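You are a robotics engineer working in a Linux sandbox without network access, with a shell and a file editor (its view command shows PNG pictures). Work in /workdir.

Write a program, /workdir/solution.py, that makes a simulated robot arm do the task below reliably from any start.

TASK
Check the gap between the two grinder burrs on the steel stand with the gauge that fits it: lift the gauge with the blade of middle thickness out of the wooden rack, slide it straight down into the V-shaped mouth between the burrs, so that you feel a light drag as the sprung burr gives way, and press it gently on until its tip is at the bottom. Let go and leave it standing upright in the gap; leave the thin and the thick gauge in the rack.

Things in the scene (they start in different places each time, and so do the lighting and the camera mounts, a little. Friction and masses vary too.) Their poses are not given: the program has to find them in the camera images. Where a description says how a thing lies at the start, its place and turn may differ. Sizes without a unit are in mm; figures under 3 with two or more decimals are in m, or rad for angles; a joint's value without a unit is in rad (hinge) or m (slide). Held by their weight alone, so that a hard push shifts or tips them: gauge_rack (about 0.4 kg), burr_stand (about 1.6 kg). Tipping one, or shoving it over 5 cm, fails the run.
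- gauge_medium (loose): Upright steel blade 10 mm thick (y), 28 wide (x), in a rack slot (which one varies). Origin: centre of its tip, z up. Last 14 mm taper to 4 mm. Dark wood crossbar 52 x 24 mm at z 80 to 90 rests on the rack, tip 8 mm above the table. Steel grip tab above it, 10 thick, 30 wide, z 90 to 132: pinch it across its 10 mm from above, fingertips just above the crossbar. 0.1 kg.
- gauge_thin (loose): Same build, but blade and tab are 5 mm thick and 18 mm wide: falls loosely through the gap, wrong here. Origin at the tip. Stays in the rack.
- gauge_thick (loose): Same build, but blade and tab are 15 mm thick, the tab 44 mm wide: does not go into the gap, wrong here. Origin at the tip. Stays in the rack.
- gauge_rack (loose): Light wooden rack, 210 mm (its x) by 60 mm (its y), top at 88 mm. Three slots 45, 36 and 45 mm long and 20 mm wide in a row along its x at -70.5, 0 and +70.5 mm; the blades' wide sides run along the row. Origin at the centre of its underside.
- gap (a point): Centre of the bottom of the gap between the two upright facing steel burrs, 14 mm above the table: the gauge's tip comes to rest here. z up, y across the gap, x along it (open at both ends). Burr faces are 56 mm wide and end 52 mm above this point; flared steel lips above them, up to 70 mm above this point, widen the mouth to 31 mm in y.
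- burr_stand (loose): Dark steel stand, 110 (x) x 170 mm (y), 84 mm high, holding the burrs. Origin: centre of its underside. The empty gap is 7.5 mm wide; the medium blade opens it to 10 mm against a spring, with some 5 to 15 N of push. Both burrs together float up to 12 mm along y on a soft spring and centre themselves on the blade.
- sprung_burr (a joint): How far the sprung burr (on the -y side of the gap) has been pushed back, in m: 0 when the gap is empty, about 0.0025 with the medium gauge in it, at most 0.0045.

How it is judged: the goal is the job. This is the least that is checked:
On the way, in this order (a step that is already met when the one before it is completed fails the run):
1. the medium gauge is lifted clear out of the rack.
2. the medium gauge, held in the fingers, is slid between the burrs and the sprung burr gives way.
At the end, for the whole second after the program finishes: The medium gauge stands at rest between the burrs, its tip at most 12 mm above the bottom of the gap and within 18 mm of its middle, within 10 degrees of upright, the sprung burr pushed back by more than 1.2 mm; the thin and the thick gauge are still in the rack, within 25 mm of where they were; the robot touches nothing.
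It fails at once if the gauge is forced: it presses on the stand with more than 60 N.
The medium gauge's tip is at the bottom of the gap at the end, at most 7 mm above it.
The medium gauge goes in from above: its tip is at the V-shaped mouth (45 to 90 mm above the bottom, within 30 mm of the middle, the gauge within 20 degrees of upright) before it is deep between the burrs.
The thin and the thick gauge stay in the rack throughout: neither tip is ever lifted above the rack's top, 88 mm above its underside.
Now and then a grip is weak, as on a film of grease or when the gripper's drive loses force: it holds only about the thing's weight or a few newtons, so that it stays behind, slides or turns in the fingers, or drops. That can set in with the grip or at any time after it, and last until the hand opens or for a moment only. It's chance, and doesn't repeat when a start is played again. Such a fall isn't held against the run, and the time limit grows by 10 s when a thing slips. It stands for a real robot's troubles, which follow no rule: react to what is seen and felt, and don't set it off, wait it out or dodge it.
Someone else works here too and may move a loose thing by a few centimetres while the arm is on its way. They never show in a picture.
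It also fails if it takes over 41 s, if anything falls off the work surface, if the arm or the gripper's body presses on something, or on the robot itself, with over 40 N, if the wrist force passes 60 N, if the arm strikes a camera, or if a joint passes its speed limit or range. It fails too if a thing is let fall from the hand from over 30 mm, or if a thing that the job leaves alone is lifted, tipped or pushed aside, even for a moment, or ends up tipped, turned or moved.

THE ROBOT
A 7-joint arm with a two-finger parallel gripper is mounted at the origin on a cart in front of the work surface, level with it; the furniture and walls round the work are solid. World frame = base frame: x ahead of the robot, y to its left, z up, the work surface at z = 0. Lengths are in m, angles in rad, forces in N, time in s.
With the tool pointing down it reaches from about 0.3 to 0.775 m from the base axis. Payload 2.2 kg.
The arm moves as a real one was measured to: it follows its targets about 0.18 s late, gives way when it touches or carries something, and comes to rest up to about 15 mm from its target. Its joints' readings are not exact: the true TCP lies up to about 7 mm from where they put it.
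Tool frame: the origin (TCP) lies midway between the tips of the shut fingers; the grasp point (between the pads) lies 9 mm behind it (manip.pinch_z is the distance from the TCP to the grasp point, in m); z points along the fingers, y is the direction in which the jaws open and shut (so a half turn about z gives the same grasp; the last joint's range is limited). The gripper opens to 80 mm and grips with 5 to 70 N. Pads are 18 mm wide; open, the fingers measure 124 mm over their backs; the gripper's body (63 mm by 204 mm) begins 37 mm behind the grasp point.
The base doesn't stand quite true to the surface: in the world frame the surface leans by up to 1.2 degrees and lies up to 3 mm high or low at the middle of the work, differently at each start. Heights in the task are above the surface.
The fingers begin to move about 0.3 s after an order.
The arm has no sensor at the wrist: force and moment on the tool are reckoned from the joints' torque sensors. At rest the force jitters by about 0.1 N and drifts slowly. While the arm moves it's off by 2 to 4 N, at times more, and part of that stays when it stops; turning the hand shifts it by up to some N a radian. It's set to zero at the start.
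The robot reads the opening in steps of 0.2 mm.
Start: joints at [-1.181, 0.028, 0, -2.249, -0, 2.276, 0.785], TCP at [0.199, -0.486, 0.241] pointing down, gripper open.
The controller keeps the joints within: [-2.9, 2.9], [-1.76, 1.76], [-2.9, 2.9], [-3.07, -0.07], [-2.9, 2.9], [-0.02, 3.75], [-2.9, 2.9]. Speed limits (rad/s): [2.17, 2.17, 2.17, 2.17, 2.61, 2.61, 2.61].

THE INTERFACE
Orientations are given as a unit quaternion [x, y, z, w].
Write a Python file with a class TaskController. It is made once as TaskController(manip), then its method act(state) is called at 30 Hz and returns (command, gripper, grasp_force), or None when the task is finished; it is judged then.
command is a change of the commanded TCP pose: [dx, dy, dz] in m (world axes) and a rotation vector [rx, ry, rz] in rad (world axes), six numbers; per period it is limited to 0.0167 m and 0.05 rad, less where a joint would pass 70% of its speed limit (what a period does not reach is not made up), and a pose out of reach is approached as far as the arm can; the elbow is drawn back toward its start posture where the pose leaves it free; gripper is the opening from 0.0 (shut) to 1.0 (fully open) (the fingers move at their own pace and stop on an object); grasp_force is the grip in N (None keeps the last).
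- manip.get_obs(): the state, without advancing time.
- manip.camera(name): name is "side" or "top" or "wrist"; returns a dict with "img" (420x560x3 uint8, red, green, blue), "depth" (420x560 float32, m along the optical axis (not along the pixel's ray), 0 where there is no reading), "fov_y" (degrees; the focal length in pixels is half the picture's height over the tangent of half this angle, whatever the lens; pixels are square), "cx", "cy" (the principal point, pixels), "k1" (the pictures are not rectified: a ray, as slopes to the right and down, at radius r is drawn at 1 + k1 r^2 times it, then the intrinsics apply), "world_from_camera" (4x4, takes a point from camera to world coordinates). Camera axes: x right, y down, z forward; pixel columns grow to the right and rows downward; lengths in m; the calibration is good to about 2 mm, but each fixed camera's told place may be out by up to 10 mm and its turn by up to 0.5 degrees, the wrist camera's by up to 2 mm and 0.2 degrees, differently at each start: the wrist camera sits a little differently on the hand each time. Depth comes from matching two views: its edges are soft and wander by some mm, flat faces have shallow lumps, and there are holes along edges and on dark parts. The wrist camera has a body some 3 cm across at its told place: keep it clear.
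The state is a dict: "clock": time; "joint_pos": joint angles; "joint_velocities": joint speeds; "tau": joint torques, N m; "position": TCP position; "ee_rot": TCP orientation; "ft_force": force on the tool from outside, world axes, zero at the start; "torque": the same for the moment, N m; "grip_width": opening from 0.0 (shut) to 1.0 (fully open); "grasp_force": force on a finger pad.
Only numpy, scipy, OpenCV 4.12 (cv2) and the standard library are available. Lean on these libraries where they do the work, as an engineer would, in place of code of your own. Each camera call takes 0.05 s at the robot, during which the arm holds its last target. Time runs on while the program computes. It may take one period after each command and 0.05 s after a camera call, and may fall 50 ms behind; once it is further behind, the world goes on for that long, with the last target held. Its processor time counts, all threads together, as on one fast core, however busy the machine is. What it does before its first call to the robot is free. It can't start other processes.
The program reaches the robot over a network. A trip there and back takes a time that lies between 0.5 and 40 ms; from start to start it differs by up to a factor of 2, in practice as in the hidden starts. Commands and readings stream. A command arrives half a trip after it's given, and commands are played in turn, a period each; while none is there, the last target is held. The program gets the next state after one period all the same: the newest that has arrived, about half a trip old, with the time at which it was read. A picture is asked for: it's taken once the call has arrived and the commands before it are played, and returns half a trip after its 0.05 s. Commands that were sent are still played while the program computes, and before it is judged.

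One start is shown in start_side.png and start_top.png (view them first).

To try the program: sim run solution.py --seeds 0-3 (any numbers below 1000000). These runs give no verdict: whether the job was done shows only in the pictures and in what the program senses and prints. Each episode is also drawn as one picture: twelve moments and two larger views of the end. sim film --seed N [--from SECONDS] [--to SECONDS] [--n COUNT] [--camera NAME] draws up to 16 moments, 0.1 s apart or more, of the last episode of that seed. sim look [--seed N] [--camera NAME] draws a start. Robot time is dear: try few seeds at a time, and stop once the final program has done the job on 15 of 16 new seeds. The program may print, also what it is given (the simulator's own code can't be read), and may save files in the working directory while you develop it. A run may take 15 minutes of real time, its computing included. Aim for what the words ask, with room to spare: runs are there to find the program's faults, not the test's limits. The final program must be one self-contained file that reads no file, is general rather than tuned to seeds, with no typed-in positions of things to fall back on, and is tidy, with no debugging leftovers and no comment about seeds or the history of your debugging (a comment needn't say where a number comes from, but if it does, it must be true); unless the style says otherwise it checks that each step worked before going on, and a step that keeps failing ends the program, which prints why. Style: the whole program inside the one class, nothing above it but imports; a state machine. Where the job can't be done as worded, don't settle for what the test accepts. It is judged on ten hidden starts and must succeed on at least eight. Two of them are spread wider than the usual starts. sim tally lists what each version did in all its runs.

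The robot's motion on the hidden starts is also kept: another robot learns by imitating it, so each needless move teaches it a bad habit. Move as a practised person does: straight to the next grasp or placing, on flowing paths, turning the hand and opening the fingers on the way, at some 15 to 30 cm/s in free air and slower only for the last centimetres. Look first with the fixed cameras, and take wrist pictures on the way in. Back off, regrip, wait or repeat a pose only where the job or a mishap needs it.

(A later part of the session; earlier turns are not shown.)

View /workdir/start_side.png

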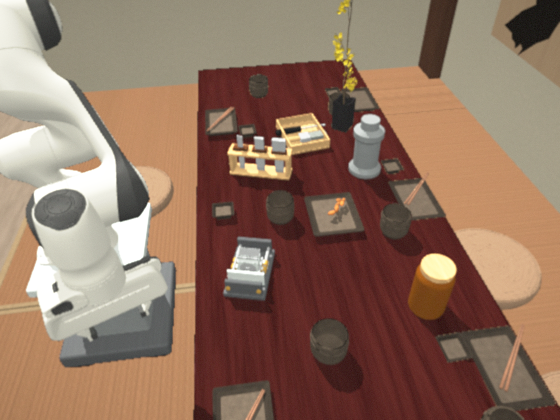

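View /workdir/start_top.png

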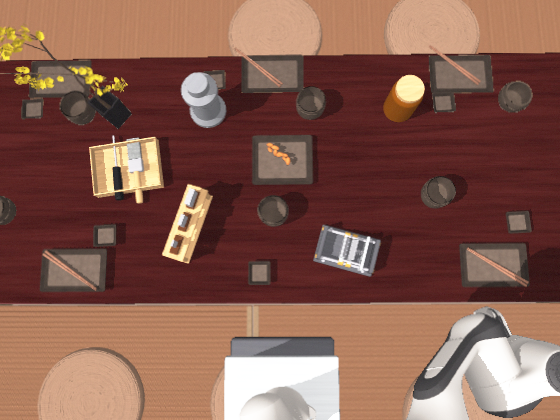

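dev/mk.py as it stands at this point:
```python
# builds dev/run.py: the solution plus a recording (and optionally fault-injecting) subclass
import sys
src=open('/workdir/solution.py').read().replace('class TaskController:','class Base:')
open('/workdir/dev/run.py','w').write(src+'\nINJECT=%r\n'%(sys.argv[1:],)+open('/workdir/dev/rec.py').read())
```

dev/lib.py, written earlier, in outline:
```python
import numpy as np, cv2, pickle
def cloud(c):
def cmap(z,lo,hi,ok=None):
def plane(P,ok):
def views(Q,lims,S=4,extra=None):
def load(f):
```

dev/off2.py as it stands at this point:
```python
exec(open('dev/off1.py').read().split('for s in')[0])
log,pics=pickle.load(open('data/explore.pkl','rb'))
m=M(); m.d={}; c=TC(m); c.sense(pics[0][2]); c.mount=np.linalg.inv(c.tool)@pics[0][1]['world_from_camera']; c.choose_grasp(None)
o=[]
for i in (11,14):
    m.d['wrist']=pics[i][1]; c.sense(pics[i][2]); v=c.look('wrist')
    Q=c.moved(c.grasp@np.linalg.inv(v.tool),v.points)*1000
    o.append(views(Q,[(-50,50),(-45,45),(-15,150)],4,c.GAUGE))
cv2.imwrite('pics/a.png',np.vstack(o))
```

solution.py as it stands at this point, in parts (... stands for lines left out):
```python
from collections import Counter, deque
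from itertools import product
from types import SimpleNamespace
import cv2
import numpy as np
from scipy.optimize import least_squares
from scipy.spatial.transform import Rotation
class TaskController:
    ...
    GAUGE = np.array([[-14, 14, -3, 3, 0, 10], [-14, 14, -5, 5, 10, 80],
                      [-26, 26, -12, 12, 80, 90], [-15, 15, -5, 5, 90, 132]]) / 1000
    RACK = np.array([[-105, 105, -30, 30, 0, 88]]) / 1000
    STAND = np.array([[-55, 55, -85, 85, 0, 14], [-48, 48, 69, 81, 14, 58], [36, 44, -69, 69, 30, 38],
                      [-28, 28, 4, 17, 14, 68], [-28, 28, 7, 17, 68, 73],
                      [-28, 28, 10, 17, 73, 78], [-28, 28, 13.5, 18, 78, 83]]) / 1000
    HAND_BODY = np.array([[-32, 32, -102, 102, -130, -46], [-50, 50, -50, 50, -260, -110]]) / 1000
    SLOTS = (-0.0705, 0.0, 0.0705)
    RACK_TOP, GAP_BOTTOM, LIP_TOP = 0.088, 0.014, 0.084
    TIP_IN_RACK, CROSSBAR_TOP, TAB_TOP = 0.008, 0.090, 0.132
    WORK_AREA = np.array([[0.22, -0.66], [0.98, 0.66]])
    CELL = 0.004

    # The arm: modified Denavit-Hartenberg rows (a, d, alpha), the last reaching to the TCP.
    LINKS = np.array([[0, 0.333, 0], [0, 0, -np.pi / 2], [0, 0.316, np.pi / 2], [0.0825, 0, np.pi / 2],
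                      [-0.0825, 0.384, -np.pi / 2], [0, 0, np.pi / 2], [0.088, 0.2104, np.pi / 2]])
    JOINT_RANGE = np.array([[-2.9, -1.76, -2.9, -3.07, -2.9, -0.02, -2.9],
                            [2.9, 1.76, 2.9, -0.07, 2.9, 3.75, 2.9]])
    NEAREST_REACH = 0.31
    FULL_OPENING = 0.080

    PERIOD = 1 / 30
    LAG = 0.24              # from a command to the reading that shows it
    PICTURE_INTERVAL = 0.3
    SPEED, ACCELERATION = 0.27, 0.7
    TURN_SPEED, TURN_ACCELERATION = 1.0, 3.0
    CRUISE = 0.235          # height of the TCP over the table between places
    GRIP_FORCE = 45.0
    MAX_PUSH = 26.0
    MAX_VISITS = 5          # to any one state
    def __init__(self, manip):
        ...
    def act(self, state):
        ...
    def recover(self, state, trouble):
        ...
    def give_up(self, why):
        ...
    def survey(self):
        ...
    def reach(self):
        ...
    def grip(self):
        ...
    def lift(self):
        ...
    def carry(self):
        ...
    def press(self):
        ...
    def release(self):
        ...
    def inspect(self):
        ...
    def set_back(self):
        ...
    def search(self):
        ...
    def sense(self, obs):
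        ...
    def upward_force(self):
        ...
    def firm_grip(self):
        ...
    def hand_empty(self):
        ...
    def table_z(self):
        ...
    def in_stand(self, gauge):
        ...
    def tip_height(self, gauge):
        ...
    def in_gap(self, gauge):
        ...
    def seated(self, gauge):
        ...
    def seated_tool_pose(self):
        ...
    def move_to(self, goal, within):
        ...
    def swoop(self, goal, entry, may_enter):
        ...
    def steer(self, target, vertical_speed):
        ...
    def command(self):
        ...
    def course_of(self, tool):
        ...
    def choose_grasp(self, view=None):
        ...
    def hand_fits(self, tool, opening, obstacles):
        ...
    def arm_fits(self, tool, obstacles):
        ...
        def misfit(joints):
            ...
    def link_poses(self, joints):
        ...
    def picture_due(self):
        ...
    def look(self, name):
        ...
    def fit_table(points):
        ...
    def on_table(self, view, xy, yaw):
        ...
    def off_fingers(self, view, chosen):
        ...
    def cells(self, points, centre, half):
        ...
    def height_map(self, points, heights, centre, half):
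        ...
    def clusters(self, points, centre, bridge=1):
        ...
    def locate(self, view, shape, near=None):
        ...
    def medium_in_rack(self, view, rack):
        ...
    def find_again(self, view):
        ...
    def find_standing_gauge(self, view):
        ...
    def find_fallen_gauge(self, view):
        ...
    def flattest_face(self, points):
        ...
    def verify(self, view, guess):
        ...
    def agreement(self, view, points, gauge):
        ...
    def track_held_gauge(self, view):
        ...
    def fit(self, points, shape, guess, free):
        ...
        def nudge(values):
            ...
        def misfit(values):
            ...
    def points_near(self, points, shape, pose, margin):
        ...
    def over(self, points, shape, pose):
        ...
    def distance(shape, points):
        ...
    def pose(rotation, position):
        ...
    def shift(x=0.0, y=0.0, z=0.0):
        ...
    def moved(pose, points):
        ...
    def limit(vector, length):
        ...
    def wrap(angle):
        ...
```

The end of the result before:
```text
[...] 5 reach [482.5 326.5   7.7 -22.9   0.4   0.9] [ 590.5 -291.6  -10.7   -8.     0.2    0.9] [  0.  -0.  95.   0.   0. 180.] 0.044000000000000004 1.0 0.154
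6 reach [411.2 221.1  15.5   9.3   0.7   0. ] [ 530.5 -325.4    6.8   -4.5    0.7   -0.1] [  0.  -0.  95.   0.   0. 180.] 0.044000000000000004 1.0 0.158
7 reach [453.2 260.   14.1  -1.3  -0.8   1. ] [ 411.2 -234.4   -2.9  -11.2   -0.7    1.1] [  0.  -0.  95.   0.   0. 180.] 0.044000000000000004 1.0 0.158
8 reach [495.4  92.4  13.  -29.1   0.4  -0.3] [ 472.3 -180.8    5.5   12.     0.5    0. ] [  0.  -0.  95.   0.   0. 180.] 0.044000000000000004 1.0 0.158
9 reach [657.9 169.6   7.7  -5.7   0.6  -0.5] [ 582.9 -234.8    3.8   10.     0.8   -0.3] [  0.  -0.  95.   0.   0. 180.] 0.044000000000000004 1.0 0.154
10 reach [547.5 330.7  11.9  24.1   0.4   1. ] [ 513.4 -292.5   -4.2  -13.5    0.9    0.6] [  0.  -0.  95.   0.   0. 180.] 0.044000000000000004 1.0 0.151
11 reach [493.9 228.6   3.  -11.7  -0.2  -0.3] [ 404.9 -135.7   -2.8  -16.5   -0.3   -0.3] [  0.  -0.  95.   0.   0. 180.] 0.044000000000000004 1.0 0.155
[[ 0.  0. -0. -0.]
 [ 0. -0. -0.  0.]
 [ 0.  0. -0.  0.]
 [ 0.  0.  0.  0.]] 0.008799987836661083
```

```bash
cd /workdir; sed -i 's/0.088, 0.2104,/0.088, 0.2192,/' solution.py
cat >> dev/rec.py <<'E'
    def find_fallen_gauge(s,v):
        t=time.process_time(); r=super().find_fallen_gauge(v); print('     %.2f fallen'%s.clock,show(r),'%.2fs'%(time.process_time()-t)); return r
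    def verify(s,v,g):
        r=super().verify(v,g)
        if s.state!='search': print('     %.2f verify'%s.clock,show(r[0]),s.dbg)
        return r
    def choose_grasp(s,v=None):
        t=time.process_time(); r=super().choose_grasp(v); print('     %.2f grasp'%s.clock,r,r and (show(s.grasp.pose),s.grasp.opening,s.grasp.seat[0,0]),'%.2fs'%(time.process_time()-t)); return r
E
mkdir -p data/old; mv data/run_* data/old; python3 dev/mk.py carry 0.7 0.3 18; time sim run dev/run.py --seeds 4-7
```

```text
seed 4: stopped at 22.54 s: the program stopped with an error, or used up its computing time (22.54 s, 0.72 s of it while the program computed)
  peaks (forces smoothed over 0.04 s; joint_speed as a share of its limit): {'wrist_N': 2.72, 'joint_speed': 0.61}
  printed:
    Traceback (most recent call last):
      File "/workdir/dev/run.py", line 781, in act
        out=super().act(st)
      File "/workdir/dev/run.py", line 73, in act
        next(self.step)
        ~~~~^^^^^^^^^^^
      File "/workdir/dev/run.py", line 124, in reach
        view = self.look("wrist")
      File "/workdir/dev/run.py", line 486, in look
        shot = self.manip.camera(name)
      File "/workdir/dev/run.py", line 774, in camera
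        c=s.m.camera(n); pickle.dump(('pic',n,c,s.o.obs,s.o.state),s.o.f,protocol=5); return c
                         ~~~~~~~~~~~^^^^^^^^^^^^^^^^^^^^^^^^^^^^^^^^^^^^^^^^^^^^^^^^
    OSError: [Errno 27] File too large
    /workdir/data/run_1799217938377_1543.pkl
         0.00 locate [444.8 213.7  -5.  -10.6   0.8  -0.3]
         0.00 locate [ 476.2 -199.3   -4.6  -13.6    0.8   -0.3]
         0.00 grasp True (array([  0.,  -0.,  95.,   0.,   0., 180.]), 0.044000000000000004, np.float64(1.0)) 0.02s
    0.00 reach  tcp [ 200. -486.  242.] w 80.0 F 0.0
         2.88 standing [388.7 213.1  11.5  -7.9  -0.2  -0.8]
         2.88 grasp True (array([  7.2,  -0. , 108. , 180. ,  55. , 180. ]), 0.044000000000000004, np.float64(-1.0)) 0.27s
         3.36 standing None
         3.66 standing None
         3.96 standing None
         4.26 standing [391.4 210.6  11.5  -7.4  -0.5  -0.7]
         4.56 standing [392.2 210.7  11.6  -8.1  -0.6  -0.7]
         4.86 standing [392.7 210.7  11.8  -8.2  -0.7  -0.6]
         5.16 standing [393.9 210.9  12.3  -8.   -0.6  -0.5]
         5.46 standing [394.5 211.4  12.6  -7.4  -0.6  -0.4]
         5.76 standing None
         6.06 standing None
         6.38 standing [392.1 215.9  13.3  -7.2  -0.3  -0. ]
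         6.68 standing [390.1 217.   13.2  -8.    0.1   0. ]
         6.98 standing [387.9 217.4  13.   -5.5   0.4   0. ]
         7.31 standing None
    8.41 grip  tcp [393. 215. 133.] w 43.9 F 0.0
    9.14 lift  tcp [397. 217. 122.] w 9.7 F 45.0
         9.57 held [  8.6  -0.  110.4 180.   55.1 180. ] True
    9.78 carry  tcp [405. 224. 162.] w 9.7 F 45.0
       INJECT
         11.28 held [  8.6  -0.  110.4 180.   55.1 180. ] False
    11.3 s, carry: the gauge is gone from the fingers.
    11.28 search  tcp [437. -83. 278.] w 10.4 F 0.0
         12.73 locate None
         12.73 standing None
         12.73 fallen [ 443.7 -121.8  339.1   19.1   88.3   28.7] 0.07s
         12.73 grasp True (array([  5. ,  -0. , 105.8,   0. , -35. , 180. ]), 0.044000000000000004, np.float64(1.0)) 0.03s
    12.73 reach  tcp [ 471. -175.  312.] w 43.9 F 0.0
         13.06 verify [ 441.2 -122.5  343.5  -57.7   88.6  -48.5] (np.int64(667), np.int64(69), 42)
         13.93 verify None (np.int64(0), np.int64(0), 0)
         14.25 verify None (np.int64(0), np.int64(0), 0)
         14.55 verify None (np.int64(0), np.int64(0), 0)
         14.88 verify None (np.int64(0), np.int64(0), 0)
         15.22 verify None (np.int64(0), np.int64(0), 0)
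         15.52 verify None (np.int64(0), np.int64(0), 0)
         15.82 verify None (np.int64(0), np.int64(0), 0)
         16.12 verify None (np.int64(0), np.int64(0), 0)
         16.45 verify None (np.int64(0), np.int64(0), 0)
         16.75 verify None (np.int64(0), np.int64(0), 0)
    17.22 grip  tcp [ 544. -139.  354.] w 43.9 F 0.0
    18.5 s, grip: the fingers closed to 0.5 mm.
    18.52 search  tcp [ 546. -139.  341.] w 0.5 F 0.0
         19.65 locate None
         19.65 standing None
         19.65 fallen [ 589.5 -114.1  387.8  -21.7   85.5   75.2] 0.13s
         19.65 grasp True (array([  5. ,  -0. , 105.8,   0. , -35. , 180. ]), 0.044000000000000004, np.float64(1.0)) 0.03s
    19.65 reach  tcp [ 540. -137.  359.] w 43.9 F 0.0
         19.98 verify None (np.int64(667), np.int64(63), 29)
         20.31 verify None (np.int64(26), np.int64(2447), 37)
         20.61 verify None (np.int64(18), np.int64(2193), 114)
         20.91 verify None (np.int64(0), np.int64(0), 0)
         21.21 verify None (np.int64(0), np.int64(0), 0)
         21.54 verify None (np.int64(0), np.int64(0), 0)
         21.84 verify None (np.int64(0), np.int64(0), 0)
         22.17 verify None (np.int64(0), np.int64(0), 0)
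seed 5: ran (35.49 s, 5.18 s of it while the program computed)
  peaks (forces smoothed over 0.04 s; joint_speed as a share of its limit): {'wrist_N': 2.58, 'joint_speed': 0.57}
  printed:
    /workdir/data/run_1799217938546_1541.pkl
         0.00 locate [546.1 300.1  -1.1 -22.8   0.4   0.8]
         0.00 locate [ 590.6 -291.4  -10.6   -8.2    0.2    0.9]
         0.00 grasp True (array([  0.,  -0.,  95.,   0.,   0., 180.]), 0.044000000000000004, np.float64(1.0)) 0.02s
    0.00 reach  tcp [ 200. -486.  242.] w 80.0 F 0.0
         3.37 standing [493.8 319.5  13.2 -21.6  -0.8   0.9]
         3.67 standing None
         3.98 standing None
    4.60 grip  tcp [493. 317. 121.] w 43.9 F 0.0
    5.33 lift  tcp [496. 319. 106.] w 9.7 F 45.9
         5.70 held [  4.9  -0.   92.3   0.   -0.8 180. ] True
    5.94 carry  tcp [497. 321. 150.] w 9.7 F 45.9
       INJECT
    7.5 s, carry: the gauge dropped.
    7.47 search  tcp [537.   7. 228.] w 4.8 F 0.0
         8.94 locate [ 596.9 -302.9   -1.    -7.5   -0.6   -0.1]
         8.94 standing None
         8.94 fallen [ 567.2 -133.8  334.5   -9.1   31.3  -84. ] 0.30s
         8.94 grasp True (array([   0. ,    5. ,  105.8,  -90. ,   35. , -180. ]), 0.064, np.float64(1.0)) 0.02s
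    8.94 reach  tcp [ 569. -104.  280.] w 43.9 F 0.0
         9.46 verify [ 566.2 -133.6  336.9   -9.    32.8  -83.4] (np.int64(669), np.int64(6), 66)
         10.88 verify None (np.int64(0), np.int64(0), 0)
         11.18 verify None (np.int64(0), np.int64(0), 0)
         11.49 verify None (np.int64(0), np.int64(0), 0)
         11.80 verify None (np.int64(0), np.int64(0), 0)
         12.12 verify None (np.int64(0), np.int64(0), 0)
         12.43 verify None (np.int64(0), np.int64(0), 0)
    13.90 grip  tcp [590. -29. 343.] w 64.0 F 0.0
    15.2 s, grip: the fingers closed to 0.5 mm.
    15.23 search  tcp [586. -29. 343.] w 0.5 F 0.0
         16.70 locate [ 604.7 -306.9    3.7   -7.    -1.2   -0.2]
         16.70 standing None
         16.70 fallen [675.7  -7.6 353.5 -86.5 -19.   54. ] 0.14s
         16.70 grasp True (array([  0. ,  -3. , 104.7,  90. ,  20. , 180. ]), 0.064, np.float64(1.0)) 0.02s
    16.70 reach  tcp [584. -31. 361.] w 64.0 F 0.0
         17.00 verify None (np.int64(926), np.int64(315), 105)
         17.31 verify None (np.int64(886), np.int64(234), 95)
         17.62 verify None (np.int64(40), np.int64(0), 0)
         17.93 verify None (np.int64(13), np.int64(0), 0)
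         18.24 verify None (np.int64(0), np.int64(0), 0)
         18.55 verify None (np.int64(0), np.int64(0), 0)
         18.86 verify None (np.int64(0), np.int64(0), 0)
         19.18 verify None (np.int64(0), np.int64(0), 0)
    19.2 s, reach: the gauge is not where it was expected.
    19.18 search  tcp [599.   4. 489.] w 64.0 F 0.0
         19.78 locate [ 607.4 -299.7   -0.2   -7.3   -1.1    0.6]
         19.78 standing None
         19.78 fallen [483.1 112.6   4.  -12.5  -2.5  84.7] 0.22s
         19.78 grasp False False 0.07s
         22.19 locate [ 597.5 -303.1   -0.1   -7.4   -0.9   -0.1]
         22.19 standing None
         22.19 fallen [723.2 -35.9 336.1   0.   31.9 -86.4] 0.21s
         22.19 grasp False False 0.63s
         24.07 locate [ 615.5 -304.3    0.8   -8.4   -1.     0.1]
         24.07 standing None
         24.07 fallen [701.2  49.2 328.1  32.1  33.7 -84. ] 0.34s
         24.07 grasp True (array([  0. ,   6.2, 106.8, -90. ,  45. , 180. ]), 0.064, np.float64(1.0)) 0.02s
    24.07 reach  tcp [683.  73. 275.] w 64.0 F 0.0
         24.64 verify None (np.int64(629), np.int64(922), 164)
         24.95 verify None (np.int64(19), np.int64(2748), 155)
         25.26 verify None (np.int64(77), np.int64(1081), 290)
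         25.57 verify None (np.int64(52), np.int64(13), 0)
         25.89 verify None (np.int64(0), np.int64(0), 0)
         26.20 verify None (np.int64(0), np.int64(0), 0)
         26.51 verify None (np.int64(0), np.int64(0), 0)
         26.82 verify None (np.int64(0), np.int64(0), 0)
         27.13 verify None (np.int64(0), np.int64(0), 0)
    27.1 s, reach: the gauge is not where it was expected.
         27.13 locate [ 604.3 -300.2    0.3   -7.6   -1.3    0.6]
         27.13 standing None
         27.13 fallen [ 629.4  131.5  460.3  -14.1   12.9 -108.7] 0.37s
         27.13 grasp False False 0.48s
    27.13 search  tcp [647. 139. 401.] w 64.0 F 0.0
         29.48 locate [ 599.7 -301.3   -0.5   -7.7   -1.1    0.1]
         29.48 standing None
         29.48 fallen [737.9  27.  333.9 -12.4  23.2 -95.8] 0.32s
         29.48 grasp False False 0.78s
         31.81 locate None
         31.81 standing None
         31.81 fallen [478.1 110.7   1.7 -12.4  -1.3  84.3] 0.22s
         31.81 grasp False False 0.07s
         33.80 locate [ 597.7 -302.6   -0.3   -7.3   -0.8   -0.1]
         33.80 standing None
         33.80 fallen [476.7 110.1  -0.3 -12.3  -1.1  83.8] 0.20s
         33.80 grasp False False 0.08s
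    33.8 s, search: giving up, the hand cannot get at the gauge.
    33.80 None  tcp [699. -33. 271.] w 64.0 F 0.0
seed 6: ran (26.12 s, 0.34 s of it while the program computed)
  peaks (forces smoothed over 0.04 s; joint_speed as a share of its limit): {'wrist_N': 27.6, 'joint_speed': 0.66}
  printed:
    /workdir/data/run_1799217938539_1544.pkl
         0.00 locate [482.4 231.5   6.5   9.3   0.6   0. ]
         0.00 locate [ 530.9 -326.     6.5   -3.3    0.6   -0.1]
         0.00 grasp True (array([  0.,  -0.,  95.,   0.,   0., 180.]), 0.044000000000000004, np.float64(1.0)) 0.02s
    0.00 reach  tcp [ 200. -486.  242.] w 80.0 F 0.0
         2.89 standing None
         3.19 standing None
         3.49 standing [425.2 220.5  16.    9.6  -0.1  -0.1]
         3.79 standing [424.9 221.1  15.9   8.9  -0.1  -0. ]
         4.09 standing [424.4 222.4  15.8   9.8  -0.2   0. ]
    4.42 grip  tcp [424. 221. 123.] w 43.9 F 0.0
    5.16 lift  tcp [426. 223. 110.] w 9.7 F 45.0
         5.56 held [  2.1  -0.   94.5   0.   -0.1 180. ] True
    5.83 carry  tcp [430. 225. 161.] w 9.7 F 45.0
       INJECT
    7.4 s, carry: the gauge dropped.
    7.36 search  tcp [473. -81. 248.] w 4.1 F 0.0
         8.79 locate [ 530.  -334.1    7.6   -4.5    0.4   -1. ]
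         8.79 standing None
         8.79 fallen [445.5 -33.4   6.7  25.9   0.5  83.4] 0.14s
         8.79 grasp True (array([  0. ,  -6.2, 106.8,  90. ,  45. , 180. ]), 0.064, np.float64(1.0)) 0.03s
    8.79 reach  tcp [ 513. -199.  298.] w 43.9 F 0.0
         9.10 verify [445.4 -33.4   6.6  26.2   0.7  83.3] (np.int64(674), np.int64(24), 140)
         9.40 verify [445.8 -32.6   6.9  26.    0.7  83.2] (np.int64(736), np.int64(28), 149)
         9.73 verify [446.6 -31.6   7.9  25.9   0.1  83.4] (np.int64(862), np.int64(22), 160)
         10.03 verify [446.  -32.5   7.8  26.3   0.3  83.4] (np.int64(883), np.int64(8), 155)
         10.37 verify [444.3 -33.2   7.3  27.    1.5  83.5] (np.int64(874), np.int64(20), 140)
         10.67 verify [444.5 -33.7   6.6  26.5   0.9  83.4] (np.int64(902), np.int64(11), 145)
         10.97 verify [444.3 -34.    5.6  26.2   1.6  83.4] (np.int64(920), np.int64(28), 151)
         11.28 verify [443.8 -34.3   4.8  26.5   1.3  83.4] (np.int64(1051), np.int64(35), 179)
         11.61 verify [444.2 -33.9   4.3  25.3   1.3  83.1] (np.int64(1311), np.int64(41), 236)
         11.91 verify [444.5 -33.4   4.1  25.1   1.1  83.1] (np.int64(1583), np.int64(47), 310)
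         12.24 verify [444.1 -32.6   4.2  25.8   1.   83.3] (np.int64(1846), np.int64(30), 355)
         12.54 verify [444.7 -32.4   4.2  24.7   1.2  83.2] (np.int64(2220), np.int64(123), 212)
         12.88 verify [444.9 -31.3   4.5  26.1   1.5  83.3] (np.int64(2989), np.int64(41), 293)
         13.18 verify [445.3 -30.2   4.4  26.4   1.1  83.3] (np.int64(3790), np.int64(163), 374)
    13.91 grip  tcp [ 489. -125.   17.] w 64.0 F 0.0
    14.64 lift  tcp [ 492. -126.   13.] w 29.6 F 44.7
         15.07 held [  0.   -4.1 107.7  90.   44.4 180. ] True
         15.38 held [  0.   -4.  107.7  90.   44.5 180. ] True
         15.68 held [  0.   -4.1 107.5  90.   44.5 180. ] True
    15.94 carry  tcp [ 499. -128.  180.] w 29.6 F 44.7
         16.94 held [  0.   -4.2 107.4  90.   44.5 180. ] True
         16.94 locate None
         17.24 held [  0.   -4.2 107.6  90.   44.4 180. ] True
         17.24 locate [ 532.2 -334.6    6.1   -4.     0.4   -1.1]
         17.57 held [  0.   -4.3 107.6  90.   44.5 180. ] True
         17.57 locate [ 532.1 -330.8    6.4   -4.1    0.2   -0.8]
         17.88 held [  0.   -4.2 107.4  90.   44.6 180. ] True
         17.88 locate None
    18.11 press  tcp [ 532. -327.  196.] w 29.6 F 44.7
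         19.31 held [ -0.   -6.5  97.7  90.   55.  180. ] True
         20.27 held [ -0.   -7.7  95.7  90.   64.7 180. ] True
    20.3 s, press: the blade is blocked above the bottom.
    20.27 lift  tcp [ 529. -337.  126.] w 29.3 F 45.1
         21.14 held [ -0.   -7.8  94.7  90.   63.2 180. ] True
    21.27 carry  tcp [ 538. -333.  157.] w 29.3 F 44.8
         21.44 held [ -0.   -5.1 108.3  90.   53.2 180. ] True
         21.44 locate [ 533.8 -327.8    5.9   -3.6    0.3   -0.4]
         21.74 held [ -0.   -5.1 108.1  90.   53.3 180. ] True
         21.74 locate None
    21.91 press  tcp [ 533. -329.  197.] w 29.3 F 44.8
         23.14 held [ -0.   -5.1 108.1  90.   53.3 180. ] True
    23.14 release  tcp [ 524. -326.  127.] w 29.3 F 44.8
    23.64 inspect  tcp [ 524. -325.  124.] w 37.1 F 0.0
         24.74 locate None
         24.74 standing [ 523.4 -322.5   20.4   -3.8    0.3   -0.4]
    24.7 s: done, the tip is 0.5 mm above the bottom.
    24.74 None  tcp [ 540. -338.  187.] w 64.0 F 0.0
seed 7: ran (18.67 s, 1.41 s of it while the program computed)
  peaks (forces smoothed over 0.04 s; joint_speed as a share of its limit): {'wrist_N': 3.06, 'joint_speed': 0.39}
  printed:
    /workdir/data/run_1799217938499_1545.pkl
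         0.00 locate [523.4 258.1   6.9  -0.5  -0.9   1. ]
         0.00 locate [ 410.5 -233.3   -3.1   -8.    -0.8    1.1]
         0.00 grasp True (array([  0.,  -0.,  95.,   0.,   0., 180.]), 0.044000000000000004, np.float64(1.0)) 0.02s
    0.00 reach  tcp [ 200. -486.  242.] w 80.0 F 0.0
         3.04 standing None
         3.34 standing [461.5 256.1  14.8  -1.   -1.5   0.5]
         3.64 standing [461.5 256.8  14.8  -1.4  -1.5   0.7]
         3.94 standing [460.9 256.8  14.6  -0.2  -1.5   0.7]
    4.31 grip  tcp [460. 254. 122.] w 43.9 F 0.0
    5.04 lift  tcp [460. 256. 107.] w 9.7 F 45.0
    5.2 s, lift: the grip went weak.
    5.24 search  tcp [461. 257. 108.] w 9.9 F 14.2
         6.38 locate None
         6.38 standing [463.1 259.8  15.    1.6  -1.5   0.7]
         6.38 grasp True (array([  0.,  -0.,  95.,   0.,   0., 180.]), 0.044000000000000004, np.float64(1.0)) 0.03s
    6.38 reach  tcp [459. 255. 172.] w 43.9 F 0.0
         6.67 standing [463.3 259.4  15.1  -1.1  -1.5   0.7]
         6.97 standing [463.2 260.9  15.1  -3.7  -1.5   0.8]
         7.28 standing [462.7 259.9  14.9  -1.5  -1.5   0.8]
    7.64 grip  tcp [459. 259. 123.] w 43.9 F 0.0
    8.38 lift  tcp [461. 260. 112.] w 9.7 F 45.0
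         8.81 held [  1.2  -0.   97.4   0.    0.1 180. ] True
    9.01 carry  tcp [462. 259. 154.] w 9.7 F 45.0
       INJECT
    10.5 s, carry: the gauge dropped.
    10.54 search  tcp [425. -52. 234.] w 4.1 F 0.0
         12.07 locate [ 411.6 -244.4   -0.3   -9.6   -0.9   -0. ]
         12.07 standing None
         12.07 fallen None 0.27s
         13.64 locate [ 414.6 -243.1    1.3   -9.5   -1.2    0.2]
         13.64 standing None
         13.64 fallen [467.8  83.6   5.5 -41.   -1.   84.7] 0.26s
         13.64 grasp False False 0.08s
         15.03 locate [ 414.7 -242.7    2.3   -9.2   -1.3    0.3]
         15.03 standing None
         15.03 fallen None 0.22s
         16.93 locate [ 413.  -242.9    0.5   -9.6   -1.     0.1]
         16.93 standing None
         16.93 fallen [466.4  83.7   4.8 -40.5  -0.6  84.8] 0.28s
         16.93 grasp False False 0.07s
    16.9 s, search: giving up, the hand cannot get at the gauge.
    16.93 None  tcp [ 425. -117.  267.] w 43.9 F 0.0
seed 4 drawn, picture: /workdir/pics/film_22_4.png
seed 5 drawn, picture: /workdir/pics/film_22_5.png
seed 6 drawn, picture: /workdir/pics/film_22_6.png
seed 7 drawn, picture: /workdir/pics/film_22_7.png
4 run

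real	1m2.053s
user	0m0.024s
sys	0m0.004s
```

View /workdir/pics/film_22_6.png

```bash
cd /workdir; mv data/run_*1543.pkl data/a4.pkl; mv data/run_*1541.pkl data/a5.pkl; mv data/run_*1544.pkl data/a6.pkl; mv data/run_*1545.pkl data/a7.pkl
cat > dev/pics.py <<'E'
import sys; sys.path.insert(0,'dev')
from lib import *
ims=[]
for a in sys.argv[1:]:
    f,ts=a.split(':'); T,P=load(f'data/{f}.pkl')
    for t in ts.split(','):
        n,c,o,st=min([p for p in P if p[0]=='wrist'],key=lambda p:abs(p[2]['clock']-float(t)))
        im=c['img'][...,::-1].copy(); cv2.putText(im,f"{f} {o['clock']:.2f} {st}",(5,20),0,.7,(0,255,0),2); ims.append(im)
while len(ims)%3: ims.append(ims[0]*0)
cv2.imwrite('pics/a.png',np.vstack([np.hstack(ims[i:i+3]) for i in range(0,len(ims),3)]))
E
python3 dev/pics.py a4:2.88 a5:3.67,8.94,33.8 a6:3.19,13.18,17.88,19.31,20.27,24.74 a7:12.07,13.64
```

View /workdir/pics/a.png

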